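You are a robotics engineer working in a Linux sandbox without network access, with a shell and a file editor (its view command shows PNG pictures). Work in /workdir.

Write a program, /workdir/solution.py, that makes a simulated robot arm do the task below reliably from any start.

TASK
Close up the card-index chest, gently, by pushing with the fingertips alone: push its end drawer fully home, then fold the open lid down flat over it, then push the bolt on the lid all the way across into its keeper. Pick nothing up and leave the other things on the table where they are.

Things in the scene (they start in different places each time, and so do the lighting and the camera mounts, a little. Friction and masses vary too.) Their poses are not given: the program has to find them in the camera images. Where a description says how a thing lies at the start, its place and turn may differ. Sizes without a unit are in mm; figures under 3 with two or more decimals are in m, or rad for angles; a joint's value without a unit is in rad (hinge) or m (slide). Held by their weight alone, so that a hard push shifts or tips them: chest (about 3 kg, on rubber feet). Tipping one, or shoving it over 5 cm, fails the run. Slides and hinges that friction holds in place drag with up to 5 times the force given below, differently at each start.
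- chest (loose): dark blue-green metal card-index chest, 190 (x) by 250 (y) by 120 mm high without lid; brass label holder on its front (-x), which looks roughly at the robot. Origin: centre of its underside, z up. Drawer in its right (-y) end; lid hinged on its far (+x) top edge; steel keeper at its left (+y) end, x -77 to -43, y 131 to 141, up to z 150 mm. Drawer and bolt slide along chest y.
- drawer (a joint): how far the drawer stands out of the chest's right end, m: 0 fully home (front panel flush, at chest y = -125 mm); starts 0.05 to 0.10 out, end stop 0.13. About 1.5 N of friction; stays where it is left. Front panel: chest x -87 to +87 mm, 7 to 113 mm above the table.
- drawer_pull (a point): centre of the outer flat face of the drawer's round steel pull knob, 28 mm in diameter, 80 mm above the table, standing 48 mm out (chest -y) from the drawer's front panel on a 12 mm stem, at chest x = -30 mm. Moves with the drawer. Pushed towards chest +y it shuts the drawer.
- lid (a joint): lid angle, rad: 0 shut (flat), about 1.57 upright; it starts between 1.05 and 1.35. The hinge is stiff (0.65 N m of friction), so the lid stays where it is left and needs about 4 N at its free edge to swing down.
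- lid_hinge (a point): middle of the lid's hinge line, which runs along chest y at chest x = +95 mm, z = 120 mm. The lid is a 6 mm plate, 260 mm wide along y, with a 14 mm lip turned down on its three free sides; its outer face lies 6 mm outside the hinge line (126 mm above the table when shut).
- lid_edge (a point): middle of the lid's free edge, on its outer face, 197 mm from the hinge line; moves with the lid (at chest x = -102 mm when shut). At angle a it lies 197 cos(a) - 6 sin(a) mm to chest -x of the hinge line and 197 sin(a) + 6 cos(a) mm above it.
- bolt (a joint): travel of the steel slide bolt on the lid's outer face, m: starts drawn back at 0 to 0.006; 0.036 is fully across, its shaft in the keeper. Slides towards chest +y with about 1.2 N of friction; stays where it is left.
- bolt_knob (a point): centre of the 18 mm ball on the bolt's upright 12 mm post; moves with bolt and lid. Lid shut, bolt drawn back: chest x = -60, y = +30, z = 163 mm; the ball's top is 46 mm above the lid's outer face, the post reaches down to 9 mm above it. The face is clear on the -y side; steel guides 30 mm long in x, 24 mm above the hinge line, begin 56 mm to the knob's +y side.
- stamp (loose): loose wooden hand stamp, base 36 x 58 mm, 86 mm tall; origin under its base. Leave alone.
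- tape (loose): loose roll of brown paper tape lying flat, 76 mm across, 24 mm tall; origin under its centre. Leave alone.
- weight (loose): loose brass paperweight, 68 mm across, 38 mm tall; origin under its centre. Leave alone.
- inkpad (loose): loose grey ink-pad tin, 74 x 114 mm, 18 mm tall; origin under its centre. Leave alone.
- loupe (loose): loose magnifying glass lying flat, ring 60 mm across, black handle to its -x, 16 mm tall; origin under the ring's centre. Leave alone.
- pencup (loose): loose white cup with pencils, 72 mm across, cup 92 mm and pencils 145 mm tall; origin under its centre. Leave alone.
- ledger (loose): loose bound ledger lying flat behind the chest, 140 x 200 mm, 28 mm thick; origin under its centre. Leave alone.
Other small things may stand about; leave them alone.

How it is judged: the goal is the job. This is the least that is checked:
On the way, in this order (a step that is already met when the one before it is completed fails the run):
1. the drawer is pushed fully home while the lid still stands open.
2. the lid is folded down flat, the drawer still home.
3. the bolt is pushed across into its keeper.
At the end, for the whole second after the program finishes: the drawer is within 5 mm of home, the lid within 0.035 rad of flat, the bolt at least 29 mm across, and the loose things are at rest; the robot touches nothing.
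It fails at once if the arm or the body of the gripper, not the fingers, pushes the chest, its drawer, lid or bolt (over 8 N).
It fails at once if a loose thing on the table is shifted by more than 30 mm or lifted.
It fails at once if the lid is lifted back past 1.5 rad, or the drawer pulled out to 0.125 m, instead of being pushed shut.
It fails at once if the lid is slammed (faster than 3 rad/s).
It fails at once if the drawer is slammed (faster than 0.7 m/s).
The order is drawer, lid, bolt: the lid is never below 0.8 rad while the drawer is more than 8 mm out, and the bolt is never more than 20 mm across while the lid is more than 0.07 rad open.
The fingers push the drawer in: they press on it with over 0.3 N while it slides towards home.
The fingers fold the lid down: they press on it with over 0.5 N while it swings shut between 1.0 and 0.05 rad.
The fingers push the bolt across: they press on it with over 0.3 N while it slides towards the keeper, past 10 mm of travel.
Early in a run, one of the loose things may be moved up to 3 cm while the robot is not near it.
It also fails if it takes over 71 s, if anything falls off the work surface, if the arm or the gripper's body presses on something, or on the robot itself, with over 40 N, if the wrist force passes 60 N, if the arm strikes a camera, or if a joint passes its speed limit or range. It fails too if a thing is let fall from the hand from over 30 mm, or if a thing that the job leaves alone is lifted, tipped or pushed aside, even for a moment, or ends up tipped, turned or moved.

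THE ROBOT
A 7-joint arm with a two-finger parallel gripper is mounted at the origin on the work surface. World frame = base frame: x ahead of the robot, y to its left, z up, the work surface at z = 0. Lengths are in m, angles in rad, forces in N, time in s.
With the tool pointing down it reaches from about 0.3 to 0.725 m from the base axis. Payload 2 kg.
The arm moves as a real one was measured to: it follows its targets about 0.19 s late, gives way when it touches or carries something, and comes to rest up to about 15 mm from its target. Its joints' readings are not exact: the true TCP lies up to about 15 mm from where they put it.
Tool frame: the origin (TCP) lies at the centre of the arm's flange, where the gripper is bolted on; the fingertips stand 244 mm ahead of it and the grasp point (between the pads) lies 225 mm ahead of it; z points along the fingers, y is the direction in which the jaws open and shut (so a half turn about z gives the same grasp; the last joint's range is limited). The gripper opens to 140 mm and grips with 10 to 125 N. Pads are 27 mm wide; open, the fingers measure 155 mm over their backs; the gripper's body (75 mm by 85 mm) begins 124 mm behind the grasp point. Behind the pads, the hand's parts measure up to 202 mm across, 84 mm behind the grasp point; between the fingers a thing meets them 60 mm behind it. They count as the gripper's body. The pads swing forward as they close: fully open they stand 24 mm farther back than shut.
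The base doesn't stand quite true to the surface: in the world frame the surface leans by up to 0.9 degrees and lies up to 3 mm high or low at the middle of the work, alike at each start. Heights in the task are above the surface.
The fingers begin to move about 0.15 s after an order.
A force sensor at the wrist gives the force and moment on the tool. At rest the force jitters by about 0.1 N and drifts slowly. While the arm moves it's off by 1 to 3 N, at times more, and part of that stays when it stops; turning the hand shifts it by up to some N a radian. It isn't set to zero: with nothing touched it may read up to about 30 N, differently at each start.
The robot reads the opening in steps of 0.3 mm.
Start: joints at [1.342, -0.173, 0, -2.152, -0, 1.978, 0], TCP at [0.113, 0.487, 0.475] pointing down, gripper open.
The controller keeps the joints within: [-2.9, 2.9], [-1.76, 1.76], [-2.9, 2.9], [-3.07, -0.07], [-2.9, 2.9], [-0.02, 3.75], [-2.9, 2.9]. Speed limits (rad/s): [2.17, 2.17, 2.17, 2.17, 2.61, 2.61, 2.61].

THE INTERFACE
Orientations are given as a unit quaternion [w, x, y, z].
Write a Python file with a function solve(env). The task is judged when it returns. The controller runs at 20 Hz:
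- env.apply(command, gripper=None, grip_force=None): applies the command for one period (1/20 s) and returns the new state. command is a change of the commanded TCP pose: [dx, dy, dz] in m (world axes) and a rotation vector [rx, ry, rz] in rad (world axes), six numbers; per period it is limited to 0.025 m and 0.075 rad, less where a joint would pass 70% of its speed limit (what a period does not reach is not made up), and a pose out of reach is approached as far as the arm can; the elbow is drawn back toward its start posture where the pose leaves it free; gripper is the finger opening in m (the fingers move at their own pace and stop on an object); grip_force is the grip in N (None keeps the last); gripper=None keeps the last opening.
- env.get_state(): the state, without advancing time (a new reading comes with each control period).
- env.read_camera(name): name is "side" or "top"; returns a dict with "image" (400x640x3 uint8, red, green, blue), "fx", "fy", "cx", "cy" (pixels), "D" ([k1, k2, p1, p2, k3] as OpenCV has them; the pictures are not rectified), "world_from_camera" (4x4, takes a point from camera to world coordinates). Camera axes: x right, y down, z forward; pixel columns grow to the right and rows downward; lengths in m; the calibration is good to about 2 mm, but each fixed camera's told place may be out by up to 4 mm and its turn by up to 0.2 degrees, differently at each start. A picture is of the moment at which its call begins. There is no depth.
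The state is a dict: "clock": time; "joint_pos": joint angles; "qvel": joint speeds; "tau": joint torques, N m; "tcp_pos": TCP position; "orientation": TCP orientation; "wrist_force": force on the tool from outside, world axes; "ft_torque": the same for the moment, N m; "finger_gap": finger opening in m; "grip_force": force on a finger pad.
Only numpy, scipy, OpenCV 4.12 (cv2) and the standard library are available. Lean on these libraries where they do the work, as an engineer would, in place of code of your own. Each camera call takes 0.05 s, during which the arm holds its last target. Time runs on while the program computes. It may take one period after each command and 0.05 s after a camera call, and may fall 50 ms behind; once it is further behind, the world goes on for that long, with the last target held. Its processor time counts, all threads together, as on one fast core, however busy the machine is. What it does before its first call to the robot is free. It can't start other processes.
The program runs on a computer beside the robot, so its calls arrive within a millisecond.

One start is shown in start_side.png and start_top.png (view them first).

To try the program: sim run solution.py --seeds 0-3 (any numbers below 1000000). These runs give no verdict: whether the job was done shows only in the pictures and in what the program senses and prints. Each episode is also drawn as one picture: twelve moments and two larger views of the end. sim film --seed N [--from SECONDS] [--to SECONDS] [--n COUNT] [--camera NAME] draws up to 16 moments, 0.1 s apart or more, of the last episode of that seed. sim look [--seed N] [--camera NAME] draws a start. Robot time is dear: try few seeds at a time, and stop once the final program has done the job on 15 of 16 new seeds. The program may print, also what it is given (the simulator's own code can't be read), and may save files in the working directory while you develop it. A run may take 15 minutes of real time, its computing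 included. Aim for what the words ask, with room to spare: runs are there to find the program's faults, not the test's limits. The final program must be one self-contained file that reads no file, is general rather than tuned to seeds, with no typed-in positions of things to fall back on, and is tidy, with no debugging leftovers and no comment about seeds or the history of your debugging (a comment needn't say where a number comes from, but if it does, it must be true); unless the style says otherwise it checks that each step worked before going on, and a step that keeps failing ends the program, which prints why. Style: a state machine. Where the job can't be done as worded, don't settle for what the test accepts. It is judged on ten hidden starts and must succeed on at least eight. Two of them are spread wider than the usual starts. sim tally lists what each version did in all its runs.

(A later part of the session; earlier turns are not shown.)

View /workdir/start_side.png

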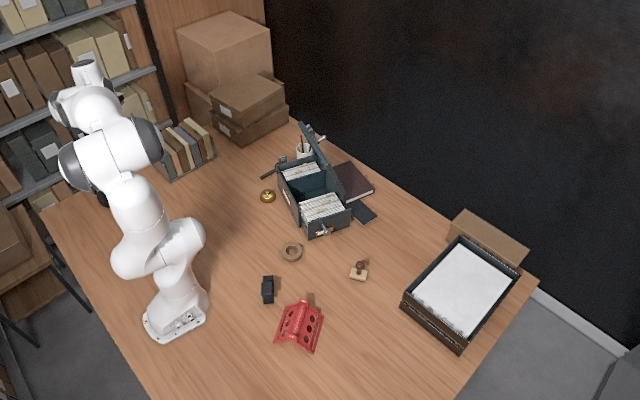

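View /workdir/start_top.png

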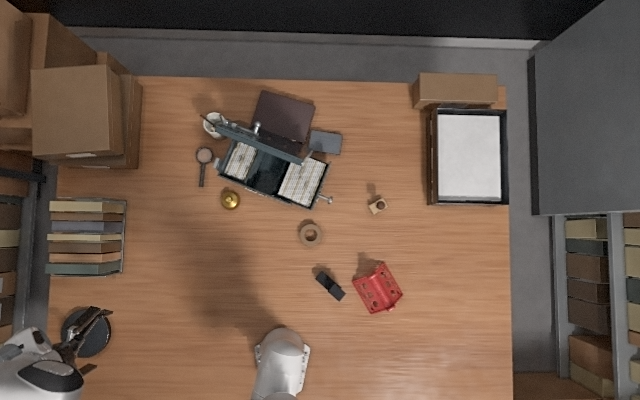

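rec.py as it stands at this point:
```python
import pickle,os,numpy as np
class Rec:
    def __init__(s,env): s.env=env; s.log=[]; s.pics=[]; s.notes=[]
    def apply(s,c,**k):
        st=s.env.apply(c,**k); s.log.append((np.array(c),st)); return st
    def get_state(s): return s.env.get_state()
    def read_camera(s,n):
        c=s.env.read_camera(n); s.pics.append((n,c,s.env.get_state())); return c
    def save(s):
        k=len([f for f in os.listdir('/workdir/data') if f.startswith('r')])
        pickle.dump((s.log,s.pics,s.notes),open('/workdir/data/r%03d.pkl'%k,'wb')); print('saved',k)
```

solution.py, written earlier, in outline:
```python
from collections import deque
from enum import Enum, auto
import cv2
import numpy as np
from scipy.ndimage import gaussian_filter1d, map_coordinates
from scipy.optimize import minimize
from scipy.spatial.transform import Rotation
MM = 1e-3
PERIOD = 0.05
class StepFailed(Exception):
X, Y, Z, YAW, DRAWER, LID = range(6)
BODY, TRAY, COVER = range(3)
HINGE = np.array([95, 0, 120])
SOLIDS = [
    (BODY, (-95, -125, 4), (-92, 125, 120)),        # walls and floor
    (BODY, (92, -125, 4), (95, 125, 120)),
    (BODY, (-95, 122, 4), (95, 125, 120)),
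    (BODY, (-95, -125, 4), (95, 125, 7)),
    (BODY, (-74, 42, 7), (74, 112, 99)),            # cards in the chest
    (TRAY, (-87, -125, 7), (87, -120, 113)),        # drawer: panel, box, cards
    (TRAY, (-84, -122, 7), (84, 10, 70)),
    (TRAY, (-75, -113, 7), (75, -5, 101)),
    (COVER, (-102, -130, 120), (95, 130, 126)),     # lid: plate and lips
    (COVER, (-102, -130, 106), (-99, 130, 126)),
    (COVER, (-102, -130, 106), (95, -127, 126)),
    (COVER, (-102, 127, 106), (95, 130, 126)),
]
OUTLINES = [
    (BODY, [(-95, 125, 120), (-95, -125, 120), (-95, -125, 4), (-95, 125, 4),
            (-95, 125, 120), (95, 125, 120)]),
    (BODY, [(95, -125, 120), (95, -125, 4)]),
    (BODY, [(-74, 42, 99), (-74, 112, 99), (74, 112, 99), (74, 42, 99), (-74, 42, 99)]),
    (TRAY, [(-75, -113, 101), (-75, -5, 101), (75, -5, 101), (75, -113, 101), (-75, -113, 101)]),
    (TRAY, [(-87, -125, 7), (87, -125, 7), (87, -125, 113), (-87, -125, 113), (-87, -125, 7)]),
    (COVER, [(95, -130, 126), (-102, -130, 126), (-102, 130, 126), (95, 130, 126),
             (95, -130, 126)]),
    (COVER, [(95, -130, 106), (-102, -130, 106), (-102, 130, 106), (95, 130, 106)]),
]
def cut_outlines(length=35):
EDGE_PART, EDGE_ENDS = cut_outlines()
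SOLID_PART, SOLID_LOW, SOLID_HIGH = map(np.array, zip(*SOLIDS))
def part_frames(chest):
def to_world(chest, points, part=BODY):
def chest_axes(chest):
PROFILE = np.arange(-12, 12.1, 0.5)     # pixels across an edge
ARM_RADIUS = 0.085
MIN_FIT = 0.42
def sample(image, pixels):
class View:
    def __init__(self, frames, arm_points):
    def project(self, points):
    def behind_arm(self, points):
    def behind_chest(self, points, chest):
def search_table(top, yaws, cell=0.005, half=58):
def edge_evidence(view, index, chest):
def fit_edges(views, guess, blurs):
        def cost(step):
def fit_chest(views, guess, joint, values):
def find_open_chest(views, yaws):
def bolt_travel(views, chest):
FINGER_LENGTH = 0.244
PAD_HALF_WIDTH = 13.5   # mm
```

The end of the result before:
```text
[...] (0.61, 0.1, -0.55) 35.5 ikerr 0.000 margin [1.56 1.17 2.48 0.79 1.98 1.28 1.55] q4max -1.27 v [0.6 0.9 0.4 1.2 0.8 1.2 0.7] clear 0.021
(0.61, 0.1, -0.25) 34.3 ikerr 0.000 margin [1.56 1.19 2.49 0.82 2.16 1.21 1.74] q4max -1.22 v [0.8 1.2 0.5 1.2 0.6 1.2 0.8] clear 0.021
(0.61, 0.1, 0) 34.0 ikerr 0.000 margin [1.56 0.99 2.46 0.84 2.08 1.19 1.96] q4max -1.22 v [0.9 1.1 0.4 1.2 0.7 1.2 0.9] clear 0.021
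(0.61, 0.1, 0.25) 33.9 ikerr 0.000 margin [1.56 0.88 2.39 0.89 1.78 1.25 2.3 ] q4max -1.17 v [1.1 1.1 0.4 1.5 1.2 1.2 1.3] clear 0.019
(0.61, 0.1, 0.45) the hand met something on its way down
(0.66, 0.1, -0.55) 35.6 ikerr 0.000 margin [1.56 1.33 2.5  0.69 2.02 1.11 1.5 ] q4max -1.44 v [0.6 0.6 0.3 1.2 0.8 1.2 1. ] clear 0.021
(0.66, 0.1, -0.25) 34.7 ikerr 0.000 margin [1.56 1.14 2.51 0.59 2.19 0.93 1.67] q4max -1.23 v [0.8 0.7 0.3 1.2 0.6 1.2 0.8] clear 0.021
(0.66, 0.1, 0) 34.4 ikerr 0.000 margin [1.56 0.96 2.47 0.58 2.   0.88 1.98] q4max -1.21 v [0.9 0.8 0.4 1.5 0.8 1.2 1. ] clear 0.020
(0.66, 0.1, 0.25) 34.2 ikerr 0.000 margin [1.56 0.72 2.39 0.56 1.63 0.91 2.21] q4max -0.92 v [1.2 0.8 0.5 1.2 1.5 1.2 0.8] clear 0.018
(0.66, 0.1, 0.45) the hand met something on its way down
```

```bash
cd /workdir; cat > dev.py <<'E'
import sys; sys.path.insert(0,'/workdir')
import solution as S, numpy as np
from rec import Rec
def solve(env):
    env=Rec(env); job=S.Job(env); step=S.Arm.step
    def st(a,goal,trim=None):
        step(a,goal,trim); f=sys._getframe(1)
        env.notes.append((a.state['clock'],goal,a.tip,f.f_code.co_name,a.trim,job.chest,f.f_locals.get('zero'),f.f_locals.get('angle')))
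    S.Arm.step=st
    try: job.run()
    finally: S.Arm.step=step; print('height err',job.height_error); env.save()
E
cat > an4.py <<'E'
import pickle,numpy as np,sys,solution as S,itertools
np.set_printoptions(suppress=True,linewidth=190,precision=1)
for k in sys.argv[2:]:
  log,pics,notes=pickle.load(open('data/r%03d.pkl'%int(k),'rb')); print('== run',k)
  for tag,g in itertools.groupby(zip(log,notes),key=lambda a:a[1][3]):
    g=list(g); ch=g[0][1][5]; A=S.chest_axes(ch)
    T=np.array([A@(n[2]-ch[:3])*1e3 for _,n in g]); t=np.array([n[0] for _,n in g])
    if tag in('slide','swing_lid'):
        F=np.array([A@(n[6]-l[1]['wrist_force']) for l,n in g])
        print(tag,'t %.1f-%.1f'%(t[0],t[-1]),'from',T[0],'to',T[-1],'F end',F[-1],'F mid',np.median(F[len(F)//2:len(F)*3//4],0))
        if tag=='swing_lid':
            c=T-[95,0,120]; M=c[:,0]*F[:,2]-c[:,2]*F[:,0]; tip=((T[:,0]+80)*F[:,2]-T[:,2]*F[:,0])/1e3
            print('   hinge torque %.2f'%(np.median(M[len(F)//3:len(F)*3//4])/1e3),'max tipping %.2f'%np.convolve(tip,np.ones(3)/3).max())
        if sys.argv[1] in tag:
            for i in range(0,len(g),4):
                n=g[i][1]; print('   %.2f'%n[0],'%.2f'%(n[7] or 0),T[i],'err',A@(n[2]-n[1][:3])*1e3,'trim',A@n[4]*1e3,'F',F[i],'phi %.0f'%np.degrees(np.arctan2(-F[i,2],-F[i,0])),'r %.0f'%np.hypot(T[i,0]-95,T[i,2]-120))
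E
sim run dev.py --seeds 0-3; python3 an4.py none 1 2 3 4
```

```text
seed 0: ran (38.52 s, 0.87 s of it while the program computed)
  peaks (forces smoothed over 0.04 s; joint_speed as a share of its limit): {'wrist_N': 12.11, 'joint_speed': 0.52}
  printed:
      5.9 s  chest at x 0.543, y 0.023, turned -0.41; drawer 81 mm out, lid at 1.22 rad
     13.4 s  drawer home (seen at -4.3 mm)
     27.6 s  lid flat (seen at -0.048 rad)
     37.0 s  bolt across (seen at 36 mm)
     37.0 s  the chest is closed and bolted
    height err -1.3071430252807659
    saved 1
seed 1: ran (36.8 s, 0.9 s of it while the program computed)
  peaks (forces smoothed over 0.04 s; joint_speed as a share of its limit): {'wrist_N': 12.87, 'joint_speed': 0.52}
  printed:
      4.8 s  chest at x 0.424, y 0.178, turned 0.64; drawer 82 mm out, lid at 1.35 rad
     13.1 s  drawer home (seen at -2.3 mm)
     27.4 s  lid flat (seen at -0.019 rad)
     35.2 s  bolt across (seen at 37 mm)
     35.2 s  the chest is closed and bolted
    height err -1.3491200888419996
    saved 2
seed 2: ran (36.88 s, 0.97 s of it while the program computed)
  peaks (forces smoothed over 0.04 s; joint_speed as a share of its limit): {'wrist_N': 13.39, 'joint_speed': 0.55}
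  printed:
      5.6 s  chest at x 0.503, y 0.096, turned 0.01; drawer 86 mm out, lid at 1.25 rad
     13.4 s  drawer home (seen at -4.1 mm)
     27.1 s  lid flat (seen at 0.001 rad)
     35.4 s  bolt across (seen at 38 mm)
     35.4 s  the chest is closed and bolted
    height err -2.7527165444105464
    saved 4
seed 3: ran (37.31 s, 0.76 s of it while the program computed)
  peaks (forces smoothed over 0.04 s; joint_speed as a share of its limit): {'wrist_N': 12.52, 'joint_speed': 0.52}
  printed:
      5.1 s  chest at x 0.582, y 0.021, turned 0.27; drawer 55 mm out, lid at 1.26 rad
     13.0 s  drawer home (seen at -4.5 mm)
     27.5 s  lid flat (seen at -0.005 rad)
     35.8 s  bolt across (seen at 36 mm)
     35.8 s  the chest is closed and bolted
    height err -1.5230903005073912
    saved 3
seed 0 drawn, picture: /workdir/pics/film_17_0.png
seed 1 drawn, picture: /workdir/pics/film_17_1.png
seed 2 drawn, picture: /workdir/pics/film_17_2.png
seed 3 drawn, picture: /workdir/pics/film_17_3.png
4 run
== run 1
slide t 7.9-11.7 from [  39.9 -250.5   67.4] to [  43.9 -142.5   76.7] F end [-0.6 12.5 -2.7] F mid [-3.8  3.9  0.5]
swing_lid t 17.8-24.8 from [ 97.4 -33.1 287.7] to [-58.4 -35.4 124.7] F end [  0.7   2.4 -11.6] F mid [-4.1  0.2 -2.4]
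   hinge torque 0.73 max tipping 1.67
slide t 31.3-34.2 from [-65.5 -19.4 141.7] to [-66.1  46.  141.4] F end [ 2.9 10.4 -4.4] F mid [ 2.4  4.6 -3.8]
== run 2
slide t 6.7-11.2 from [  40.1 -247.4   70.6] to [  39.6 -137.3   76.3] F end [-2.4 12.2 -1. ] F mid [-5.5  5.9  1.8]
swing_lid t 17.2-25.0 from [116.7 -34.9 287.1] to [-57.  -33.5 124.7] F end [  1.4  -0.6 -10.7] F mid [-2.6  3.7 -4. ]
   hinge torque 0.72 max tipping 1.50
slide t 30.2-32.9 from [-67.4 -20.1 138.3] to [-66.1  42.2 141.6] F end [-0.1 10.3  0.6] F mid [-0.1  2.7  0.4]
== run 3
slide t 7.1-11.2 from [  41.1 -222.3   72. ] to [  36.3 -120.2   75. ] F end [-2.3 12.3  0.4] F mid [-4.2  7.2  1.5]
swing_lid t 17.9-24.9 from [102.2 -36.5 293. ] to [-55.8 -35.5 124.5] F end [ -0.4   0.8 -13.4] F mid [-4.4 -0.6 -1.6]
   hinge torque 0.59 max tipping 1.52
slide t 30.4-33.3 from [-66.6 -20.1 137.5] to [-66.3  47.2 141.1] F end [ 0.  10.6  0.4] F mid [-0.3  1.8  0.2]
== run 4
slide t 7.5-11.7 from [  39.8 -254.2   69.1] to [  40.5 -141.5   76.8] F end [ 0.5 12.5 -4.6] F mid [-4.1  3.9 -0.6]
swing_lid t 17.6-24.7 from [100.4 -35.3 287.3] to [-54.5 -35.3 123.2] F end [  1.3   4.3 -12.1] F mid [-3.7  1.9 -3.2]
   hinge torque 0.77 max tipping 1.67
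slide t 30.0-32.8 from [-66.6 -19.9 136.5] to [-67.8  45.1 140.2] F end [ 2.3 10.7 -1.1] F mid [-0.7  1.5  1.4]
```

```bash
cd /workdir; python3 an4.py slide 3 | head -32; python3 an4.py lid 2; cat > ov.py <<'E'
import pickle,sys,cv2,numpy as np,solution as S
np.set_printoptions(suppress=True,linewidth=190,precision=3)
class E:
    def __init__(s,st): s.st=st
    def get_state(s): return s.st
def looks(k):
    log,pics,notes=pickle.load(open('data/r%03d.pkl'%int(k),'rb')); out=[]
    for i in range(0,len(pics),4):
        sk=S.Arm(E(pics[i][2])).skeleton(); V=[S.View([pics[i+j][1],pics[i+j+1][1]],sk) for j in (0,2)]
        c=next((n[5] for n in notes if n[0]>pics[i][2]['clock']),notes[-1][5]); out.append((V,c))
    return out
def overlay(V,c,z=3,half=66):
    o=[]
    for k,v in enumerate(V):
        m=np.round(v.project(S.to_world(c,np.array([0,-30,140.])))).astype(int)
        im=np.clip((v.rgb/np.median(v.rgb[150:300,250:400]))**0.7*130,0,255).astype('u1')[...,::-1]
        im=cv2.copyMakeBorder(im,half,half,half,half,0)[m[1]:m[1]+2*half,m[0]:m[0]+2*half]
        im=cv2.resize(im,None,fx=z,fy=z,interpolation=cv2.INTER_CUBIC)
        e=S.to_world(c,S.EDGE_ENDS,S.EDGE_PART[:,None]); mid=e.mean(1); e=v.project(e)[~v.behind_arm(mid)&~v.behind_chest(mid,c)]+c[6+2*k:8+2*k]
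        for a,b in (e-m+half+0.5)*z-0.5:
            cv2.line(im,tuple((16*(a*.7+b*.3)).astype(int)),tuple((16*(b*.7+a*.3)).astype(int)),(0,255,0),1,cv2.LINE_AA,4)
        o.append(im)
    return np.vstack(o)
if __name__=='__main__':
    rows=[]
    for k in sys.argv[1:]:
        L=looks(k)
        for V,c in L: print(k,c,round(S.fit_edges(V,c,(.5,))[0],2))
        rows.append(np.hstack([overlay(V,c) for V,c in (L[:4]+L[-1:])]))
    cv2.imwrite('a.png',np.vstack(rows))
E
python3 ov.py 2 3
```

View /workdir/a.png

```text
== run 3
slide t 7.1-11.2 from [  41.1 -222.3   72. ] to [  36.3 -120.2   75. ] F end [-2.3 12.3  0.4] F mid [-4.2  7.2  1.5]
   7.08 0.00 [  41.1 -222.3   72. ] err [-1.9  1.2 -4. ] trim [ -0.9 -10.   -3.7] F [-0.1  0.3 -0.3] phi 65 r 72
   7.28 0.00 [  42.7 -222.4   72.7] err [-0.3 -5.9 -3.3] trim [ -0.3 -10.8  -2.4] F [-0.1  0.8 -0.3] phi 71 r 71
   7.48 0.00 [  46.5 -218.8   73.3] err [ 3.5 -9.4 -2.7] trim [ -0.7 -10.   -1.3] F [-0.4  0.2 -0.2] phi 30 r 67
   7.68 0.00 [  47.8 -211.7   73.6] err [ 4.8 -9.2 -2.4] trim [-2.2 -8.5 -0.3] F [ 0.2  0.1 -0.6] phi 112 r 66
   7.88 0.00 [  46.9 -203.5   74.7] err [ 3.9 -8.  -1.3] trim [-3.9 -7.2  0.4] F [-0.2  0.5 -1. ] phi 79 r 66
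   8.08 0.00 [  46.4 -200.9   75.2] err [  3.4 -12.4  -0.8] trim [-5.2 -5.9  0.8] F [-1.2  3.  -0. ] phi 0 r 66
   8.28 0.00 [  46.3 -200.6   75.5] err [  3.3 -15.6  -0.5] trim [-6.4 -2.5  1. ] F [-1.3  5.3 -0.3] phi 14 r 66
   8.48 0.00 [  46.1 -200.4   75.6] err [  3.1 -15.4  -0.4] trim [-7.5  3.   1.2] F [-2.2  7.2  0.5] phi -12 r 66
   8.68 0.00 [  46.1 -197.9   75.5] err [  3.1 -12.9  -0.5] trim [-8.6  8.3  1.3] F [-2.2  6.9 -0.3] phi 9 r 66
   8.88 0.00 [  46.2 -194.    75.3] err [  3.2 -10.7  -0.7] trim [-9.8 12.4  1.5] F [-1.7  7.4 -0.1] phi 4 r 66
   9.08 0.00 [  46.2 -188.4   75.2] err [  3.2 -12.2  -0.8] trim [-10.9  15.2   1.8] F [-3.3  6.6  0.7] phi -12 r 66
   9.28 0.00 [  46.2 -178.1   74.9] err [ 3.2 -8.9 -1.1] trim [-12.   17.3   2.1] F [-2.9  7.2  0.8] phi -15 r 66
   9.48 0.00 [  46.2 -168.6   74.8] err [ 3.2 -6.4 -1.2] trim [-13.2  18.2   2.5] F [-3.4  7.6  0.7] phi -11 r 67
   9.68 0.00 [  46.2 -161.3   74.8] err [ 3.2 -6.1 -1.2] trim [-14.4  18.5   3. ] F [-4.2  7.3  1.3] phi -17 r 67
   9.88 0.00 [  46.2 -154.7   74.8] err [ 3.2 -6.5 -1.2] trim [-15.5  18.9   3.4] F [-5.4  7.6  1.7] phi -17 r 67
   10.08 0.00 [  46.1 -148.1   74.8] err [ 3.1 -6.9 -1.2] trim [-16.6  19.4   3.8] F [-6.2  6.7  2.8] phi -24 r 67
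   10.28 0.00 [  45.9 -141.5   74.9] err [ 2.9 -7.2 -1.1] trim [-17.7  20.    4.2] F [-6.3  8.1  2. ] phi -18 r 67
   10.48 0.00 [  44.7 -138.7   75.1] err [  1.7 -11.4  -0.9] trim [-18.7  21.1   4.6] F [-5.3  9.1  2.3] phi -24 r 67
   10.68 0.00 [  42.2 -135.5   75.2] err [ -0.8 -15.2  -0.8] trim [-19.   23.9   4.9] F [-4.9 10.7  2.3] phi -25 r 69
   10.88 0.00 [  39.2 -129.7   75.2] err [ -3.8 -11.2  -0.8] trim [-18.3  27.7   5.2] F [-4.4 10.8  1.9] phi -23 r 72
   11.08 0.00 [  36.9 -123.8   75.1] err [ -6.1 -10.6  -0.9] trim [-16.5  30.9   5.5] F [-3.8 11.1  1.8] phi -25 r 73
swing_lid t 17.9-24.9 from [102.2 -36.5 293. ] to [-55.8 -35.5 124.5] F end [ -0.4   0.8 -13.4] F mid [-4.4 -0.6 -1.6]
   hinge torque 0.59 max tipping 1.52
slide t 30.4-33.3 from [-66.6 -20.1 137.5] to [-66.3  47.2 141.1] F end [ 0.  10.6  0.4] F mid [-0.3  1.8  0.2]
   30.36 0.00 [-66.6 -20.1 137.5] err [-0.3 -1.5 -4. ] trim [ 17.3 -31.7 -15.7] F [-0.2  0.3 -0.2] phi 40 r 163
   30.56 0.00 [-66.  -18.8 139.9] err [ 0.3 -5.8 -1.5] trim [ 17.3 -31.6 -14.6] F [-0.4  0.5  0.2] phi -29 r 162
   30.76 0.00 [-66.1 -14.3 141.6] err [ 0.2 -6.9  0.1] trim [ 17.2 -30.8 -14.3] F [-0.3  0.1 -0.2] phi 27 r 163
   30.96 0.00 [-66.5  -9.1 141.8] err [-0.2 -7.3  0.4] trim [ 17.2 -29.8 -14.4] F [-0.5 -0.6 -0.6] phi 49 r 163
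   31.16 0.00 [-66.8  -3.7 141.6] err [-0.6 -7.5  0.2] trim [ 17.3 -28.6 -14.5] F [-0.4  0.1 -0.5] phi 55 r 163
   31.36 0.00 [-66.9   2.1 141.6] err [-0.6 -7.3  0.1] trim [ 17.5 -27.4 -14.6] F [-0.8 -0.2  0.7] phi -41 r 163
== run 2
slide t 6.7-11.2 from [  40.1 -247.4   70.6] to [  39.6 -137.3   76.3] F end [-2.4 12.2 -1. ] F mid [-5.5  5.9  1.8]
   6.70 0.00 [  40.1 -247.4   70.6] err [-2.9  2.4 -5.4] trim [-1.9 -3.  -3.9] F [ 0.8  0.1 -0.6] phi 146 r 74
   6.90 0.00 [  41.4 -247.5   71.2] err [-1.6 -4.6 -4.8] trim [-0.9 -4.3 -2.1] F [ 0.3 -0.   0. ] phi -177 r 72
   7.10 0.00 [  45.2 -244.8   72.6] err [ 2.2 -9.  -3.4] trim [-0.8 -3.9 -0.5] F [ 0.5 -0.3 -0.5] phi 137 r 69
   7.30 0.00 [  47.7 -239.5   74.1] err [  4.7 -10.7  -1.9] trim [-2.  -2.2  0.5] F [1.  0.4 0.1] phi -175 r 66
   7.50 0.00 [  47.7 -234.5   74.8] err [  4.7 -12.6  -1.2] trim [-3.7 -0.2  1.1] F [ 0.4  1.9 -0.9] phi 115 r 65
   7.70 0.00 [  47.5 -234.2   75.1] err [  4.5 -15.9  -0.9] trim [-5.4  3.3  1.5] F [-0.3  5.  -0.4] phi 51 r 65
   7.90 0.00 [  47.4 -233.7   75.3] err [  4.4 -15.4  -0.7] trim [-7.   8.9  1.8] F [-1.3  5.9  0.2] phi -9 r 65
   8.10 0.00 [  47.3 -229.6   75.1] err [  4.3 -11.2  -0.9] trim [-8.6 13.9  2. ] F [-1.2  5.4 -0.7] phi 28 r 65
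   8.30 0.00 [  47.3 -225.5   75. ] err [  4.3 -10.6  -1. ] trim [-10.1  17.4   2.4] F [-1.5  5.3 -0.7] phi 25 r 66
   8.50 0.00 [  47.1 -218.8   74.9] err [  4.1 -11.   -1.1] trim [-11.6  19.7   2.8] F [-2.9  6.2  1.1] phi -21 r 66
   8.70 0.00 [  47.1 -209.1   74.7] err [ 4.1 -8.2 -1.3] trim [-13.1  21.4   3.2] F [-2.8  5.9  1.6] phi -30 r 66
   8.90 0.00 [  47.  -200.7   74.6] err [ 4.  -6.9 -1.4] trim [-14.6  22.2   3.7] F [-3.1  5.8  1.9] phi -32 r 66
   9.10 0.00 [  46.8 -193.6   74.7] err [ 3.8 -6.7 -1.3] trim [-16.   22.7   4.2] F [-4.2  6.2  2.1] phi -26 r 66
   9.30 0.00 [  46.6 -186.8   74.7] err [ 3.6 -7.  -1.3] trim [-17.3  23.3   4.6] F [-6.1  5.4  2.2] phi -20 r 66
   9.50 0.00 [  45.7 -179.9   75. ] err [ 2.7 -7.1 -1. ] trim [-18.6  24.    5.1] F [-5.5  5.9  2.4] phi -24 r 67
   9.70 0.00 [  43.7 -173.    75.6] err [ 0.7 -7.2 -0.4] trim [-19.3  24.6   5.4] F [-6.   6.1  1.2] phi -11 r 68
   9.90 0.00 [  41.9 -166.1   76.1] err [-1.1 -7.3  0.1] trim [-19.3  25.3   5.4] F [-5.1  5.7  1.9] phi -20 r 69
   10.10 0.00 [  41.3 -158.8   76.2] err [-1.7 -7.   0.2] trim [-18.8  26.    5.4] F [-6.2  6.3  1.8] phi -16 r 69
   10.30 0.00 [  41.3 -151.3   76.1] err [-1.7 -6.4  0.1] trim [-18.2  26.6   5.3] F [-5.9  7.   1.7] phi -16 r 69
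   10.50 0.00 [  41.4 -144.6   75.9] err [-1.6 -6.8 -0.1] trim [-17.6  27.    5.3] F [-4.9  8.4 -0.4] phi 5 r 69
   10.70 0.00 [  41.4 -144.5   76.3] err [ -1.6 -13.6   0.3] trim [-17.   28.4   5.3] F [-4.7  9.7  0.9] phi -10 r 69
   10.90 0.00 [  41.5 -144.2   76.5] err [ -1.5 -15.1   0.5] trim [-16.4  32.4   5.2] F [-4.7 11.7  0.7] phi -8 r 69
   11.10 0.00 [  40.  -139.7   76.4] err [ -3.  -10.6   0.4] trim [-15.7  37.2   5. ] F [-2.8 11.2 -0.4] phi 7 r 70
swing_lid t 17.2-25.0 from [116.7 -34.9 287.1] to [-57.  -33.5 124.7] F end [  1.4  -0.6 -10.7] F mid [-2.6  3.7 -4. ]
   hinge torque 0.72 max tipping 1.50
   17.25 1.59 [116.7 -34.9 287.1] err [ 0.2  0.1 -7.2] trim [ 0.9  0.1 -2.4] F [ 0.2 -0.  -0.2] phi 141 r 169
   17.45 1.56 [117.  -34.5 288.4] err [ 6.5  0.5 -6.1] trim [ 1.1 -0.1 -0. ] F [ 0.1 -0.1 -0.6] phi 98 r 170
   17.65 1.52 [116.3 -36.6 292. ] err [11.9 -1.6 -2.6] trim [-0.4  0.   0.9] F [ 0.6  0.2 -0.3] phi 154 r 173
   17.85 1.48 [111.9 -37.9 294.1] err [13.5 -2.9 -0.2] trim [-3.4  0.8 -1.2] F [-0.6  0.3 -0.9] phi 53 r 175
   18.05 1.45 [103.2 -37.3 291.9] err [10.9 -2.3 -2.1] trim [-6.1  1.8 -3.4] F [-0.3 -0.  -0.4] phi 53 r 172
   18.25 1.41 [ 94.4 -36.4 289.2] err [ 8.  -1.4 -4.1] trim [-7.8  2.5 -3.9] F [ 0.2  0.6 -1.1] phi 98 r 169
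   18.45 1.38 [ 87.  -36.2 288.4] err [ 6.7 -1.2 -4.1] trim [-8.7  3.  -3.1] F [ 0.7 -0.5 -0.5] phi 142 r 169
   18.65 1.34 [ 80.9 -36.5 288.7] err [ 6.5 -1.5 -2.7] trim [-9.4  3.5 -2.2] F [ 0.2  0.1 -0.1] phi 140 r 169
   18.85 1.30 [ 75.2 -36.8 288.9] err [ 6.7 -1.8 -1.3] trim [-10.1   4.1  -1.9] F [-0.4  0.1 -0.8] phi 64 r 170
   19.05 1.27 [ 69.  -36.6 287.9] err [ 6.4 -1.6 -0.7] trim [-10.8   4.7  -2.1] F [0.3 0.1 0. ] phi -180 r 170
   19.25 1.23 [ 65.3 -36.  288.1] err [ 8.5 -1.   1.1] trim [-11.3   5.2  -2.9] F [-4.9  1.6  0.3] phi -3 r 171
   19.45 1.20 [ 62.1 -36.  287. ] err [11. -1.  2.] trim [-12.2   5.6  -6. ] F [-4.2  1.6 -0.7] phi 9 r 170
   19.65 1.16 [ 56.4 -36.  284.9] err [10.9 -1.   2.1] trim [-13.4   5.9  -9.4] F [-3.3  0.4 -1.9] phi 29 r 169
   19.85 1.12 [ 51.  -36.  282.7] err [11.1 -1.   2.4] trim [-14.7   6.3 -12.1] F [-3.1  0.8 -2.6] phi 40 r 169
   20.05 1.09 [ 44.6 -36.1 279.7] err [10.1 -1.1  2.1] trim [-15.8   6.7 -14.7] F [-2.4  0.3 -3.8] phi 58 r 167
   20.25 1.05 [ 38.5 -36.1 276.5] err [ 9.6 -1.1  2. ] trim [-16.9   7.1 -16.1] F [-3.5  0.8 -4.2] phi 50 r 166
   20.45 1.01 [ 33.2 -36.1 273.5] err [10.2 -1.1  2.5] trim [-17.9   7.4 -17.6] F [-3.6  1.6 -4.2] phi 49 r 165
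   20.65 0.97 [ 26.4 -36.1 269.4] err [ 9.7 -1.1  2.5] trim [-19.    7.8 -18.6] F [-1.9  1.9 -5.7] phi 71 r 164
   20.85 0.92 [ 19.1 -36.2 264.4] err [ 9.  -1.2  2.4] trim [-20.2   8.3 -18.8] F [-1.5  2.5 -5.4] phi 74 r 163
   21.05 0.86 [ 11.4 -36.2 258.7] err [ 8.2 -1.2  2.1] trim [-21.2   8.7 -18.7] F [-2.   3.  -5.4] phi 70 r 162
   21.25 0.81 [  3.5 -36.2 252.1] err [ 7.5 -1.2  1.9] trim [-21.8   9.1 -18.5] F [-1.7  3.5 -4.2] phi 68 r 161
   21.45 0.75 [ -4.5 -36.1 244.6] err [ 6.7 -1.1  1.7] trim [-22.1   9.5 -18.1] F [-2.7  4.3 -4.2] phi 57 r 159
   21.65 0.69 [-12.  -35.9 237. ] err [ 6.  -0.9  1.7] trim [-21.7   9.9 -18. ] F [-4.4  4.  -2.9] phi 34 r 159
   21.85 0.63 [-19.2 -34.7 229.5] err [5.1 0.3 2.4] trim [-20.7  10.1 -18.2] F [-4.   4.  -3.4] phi 41 r 158
   22.05 0.57 [-25.3 -34.3 221.5] err [4.9 0.7 2.8] trim [-19.8   9.8 -18.2] F [-3.8  4.6 -3. ] phi 39 r 157
   22.25 0.51 [-30.9 -34.4 212.7] err [4.8 0.6 2.8] trim [-18.3   9.6 -18.6] F [-4.2  4.1 -3.7] phi 41 r 156
   22.45 0.45 [-36.2 -34.5 202.9] err [4.3 0.5 2.2] trim [-16.4   9.4 -18.9] F [-2.3  3.9 -4.2] phi 61 r 155
   22.65 0.39 [-41.  -34.5 192.7] err [3.9 0.5 1.4] trim [-14.8   9.2 -18.4] F [-0.8  4.  -5.1] phi 81 r 154
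   22.85 0.33 [-45.1 -34.5 182.8] err [3.6 0.5 1.1] trim [-13.5   9.  -17.4] F [-2.4  3.9 -4.4] phi 62 r 154
   23.05 0.27 [-48.8 -33.7 172.8] err [3.1 1.3 0.9] trim [-11.5   8.8 -16.4] F [-2.6  3.1 -3.5] phi 54 r 153
   23.25 0.22 [-51.8 -32.8 163.3] err [ 2.5  2.2 -0. ] trim [ -9.5   8.1 -15.1] F [-2.1  3.5 -4.1] phi 63 r 153
   23.45 0.17 [-53.5 -33.  155.2] err [ 2.5  2.  -0.7] trim [ -8.3   7.4 -13.5] F [-1.4  2.3 -4.6] phi 73 r 153
   23.65 0.14 [-54.7 -33.1 148.4] err [ 2.4  1.9 -1.1] trim [ -7.4   6.7 -11.8] F [-0.3  1.8 -4.6] phi 87 r 152
   23.85 0.10 [-55.5 -33.2 143. ] err [ 2.5  1.8 -1. ] trim [ -6.8   6.  -10.2] F [-0.8  2.5 -4.6] phi 80 r 152
   24.05 0.08 [-56.  -33.3 138.9] err [ 2.6  1.7 -0.2] trim [-6.   5.4 -8.9] F [-0.9  1.2 -4.4] phi 78 r 152
   24.25 0.05 [-56.4 -33.3 135.2] err [2.7 1.7 0.9] trim [-5.7  4.8 -7.9] F [-0.9  1.3 -5.3] phi 80 r 152
   24.45 0.02 [-56.7 -33.4 131.3] err [2.7 1.6 1.9] trim [-5.2  4.2 -7.3] F [-0.8  0.8 -5. ] phi 80 r 152
   24.65 -0.01 [-56.9 -33.4 127.1] err [2.6 1.6 2.5] trim [-4.5  3.6 -6.9] F [-1.5 -0.1 -4.2] phi 71 r 152
   24.85 -0.04 [-56.9 -33.5 124.7] err [2.7 1.5 4.7] trim [-3.7  3.  -6.8] F [  1.4  -0.4 -10.5] phi 97 r 152
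slide t 30.2-32.9 from [-67.4 -20.1 138.3] to [-66.1  42.2 141.6] F end [-0.1 10.3  0.6] F mid [-0.1  2.7  0.4]
   30.25 0.00 [-67.4 -20.1 138.3] err [-1.1 -1.5 -3.3] trim [  4.1 -11.1  -9.1] F [-0.4 -0.2 -0.1] phi 21 r 163
   30.45 0.00 [-66.5 -18.9 138.2] err [-0.2 -5.9 -3.4] trim [  4.4 -11.1  -7.9] F [-0.9  0.4  0.3] phi -17 r 163
   30.65 0.00 [-65.  -15.2 138.8] err [ 1.3 -7.8 -2.9] trim [  4.3 -10.2  -6.7] F [-0.5 -0.1 -0.3] phi 31 r 161
   30.85 0.00 [-63.6 -10.8 140.2] err [ 2.7 -9.  -1.4] trim [ 3.6 -8.7 -5.9] F [ 0.2  0.3 -0. ] phi 167 r 160
   31.05 0.00 [-64.2  -5.7 141.3] err [ 2.1 -9.5 -0.4] trim [ 2.6 -6.9 -5.5] F [-0.3 -0.1  0.4] phi -54 r 161
   31.25 0.00 [-65.5  -0.7 141.9] err [  0.8 -10.1   0.2] trim [ 2.1 -4.9 -5.5] F [-0.5  0.1 -0.2] phi 22 r 162
   31.45 0.00 [-66.3   6.  142. ] err [-0.  -9.   0.4] trim [ 1.9 -2.8 -5.6] F [ 0.5  0.1 -0.4] phi 143 r 163
   31.65 0.00 [-66.5  10.8 142. ] err [-0.2 -9.8  0.4] trim [ 2.  -1.2 -5.7] F [-0.2  2.2  0.5] phi -67 r 163
   31.85 0.00 [-66.5  13.8 141.9] err [ -0.2 -12.4   0.3] trim [ 2.   1.3 -5.9] F [ 0.   2.5 -0.2] phi 91 r 163
   32.05 0.00 [-66.4  21.5 141.8] err [ -0.1 -10.3   0.2] trim [ 2.1  4.  -6. ] F [-0.1  2.9  0.4] phi -81 r 163
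   32.25 0.00 [-66.3  30.1 141.7] err [ 0.  -7.3  0. ] trim [ 2.1  5.8 -6. ] F [0.7 2.7 0.1] phi -170 r 163
   32.45 0.00 [-66.2  37.5 141.6] err [ 0.1 -5.5 -0.1] trim [ 2.1  6.6 -6. ] F [-0.3  2.   0.2] phi -36 r 163
   32.65 0.00 [-66.1  41.8 141.6] err [ 0.1 -6.8 -0.1] trim [ 2.  7. -6.] F [0.1 8.2 1. ] phi -95 r 163
   32.85 0.00 [-66.2  42.  141.6] err [  0.1 -12.2  -0.1] trim [ 2.   8.7 -5.9] F [0.1 9.2 0.5] phi -99 r 163
2 [ 0.424  0.179 -0.002  0.64   0.083  1.24  -1.091  0.076  1.046  1.617] 0.62
2 [ 0.424  0.178 -0.002  0.638  0.082  1.347 -1.065  0.162  1.129  1.545] 0.57
2 [ 0.417  0.185 -0.001  0.652 -0.002  1.352 -1.148  0.385  1.349  1.134] 0.58
2 [ 0.417  0.184 -0.001  0.653 -0.021 -0.019 -0.839  0.169  0.87   0.989] 0.62
2 [ 0.417  0.184 -0.001  0.653 -0.021 -0.019 -0.839  0.169  0.87   0.989] 0.62
3 [ 0.582  0.022 -0.002  0.273  0.056  1.251 -0.27  -0.285  0.039  0.977] 0.61
3 [ 0.582  0.021 -0.     0.273  0.055  1.255 -0.618 -0.024  0.613  0.379] 0.56
3 [ 0.567  0.043 -0.     0.271 -0.004  1.249 -0.224 -0.121 -0.068  0.22 ] 0.58
3 [ 0.568  0.043 -0.001  0.266  0.001 -0.005 -0.169 -0.191 -0.056  0.569] 0.61
3 [ 0.568  0.043 -0.001  0.266  0.001 -0.005 -0.169 -0.191 -0.056  0.569] 0.61
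```

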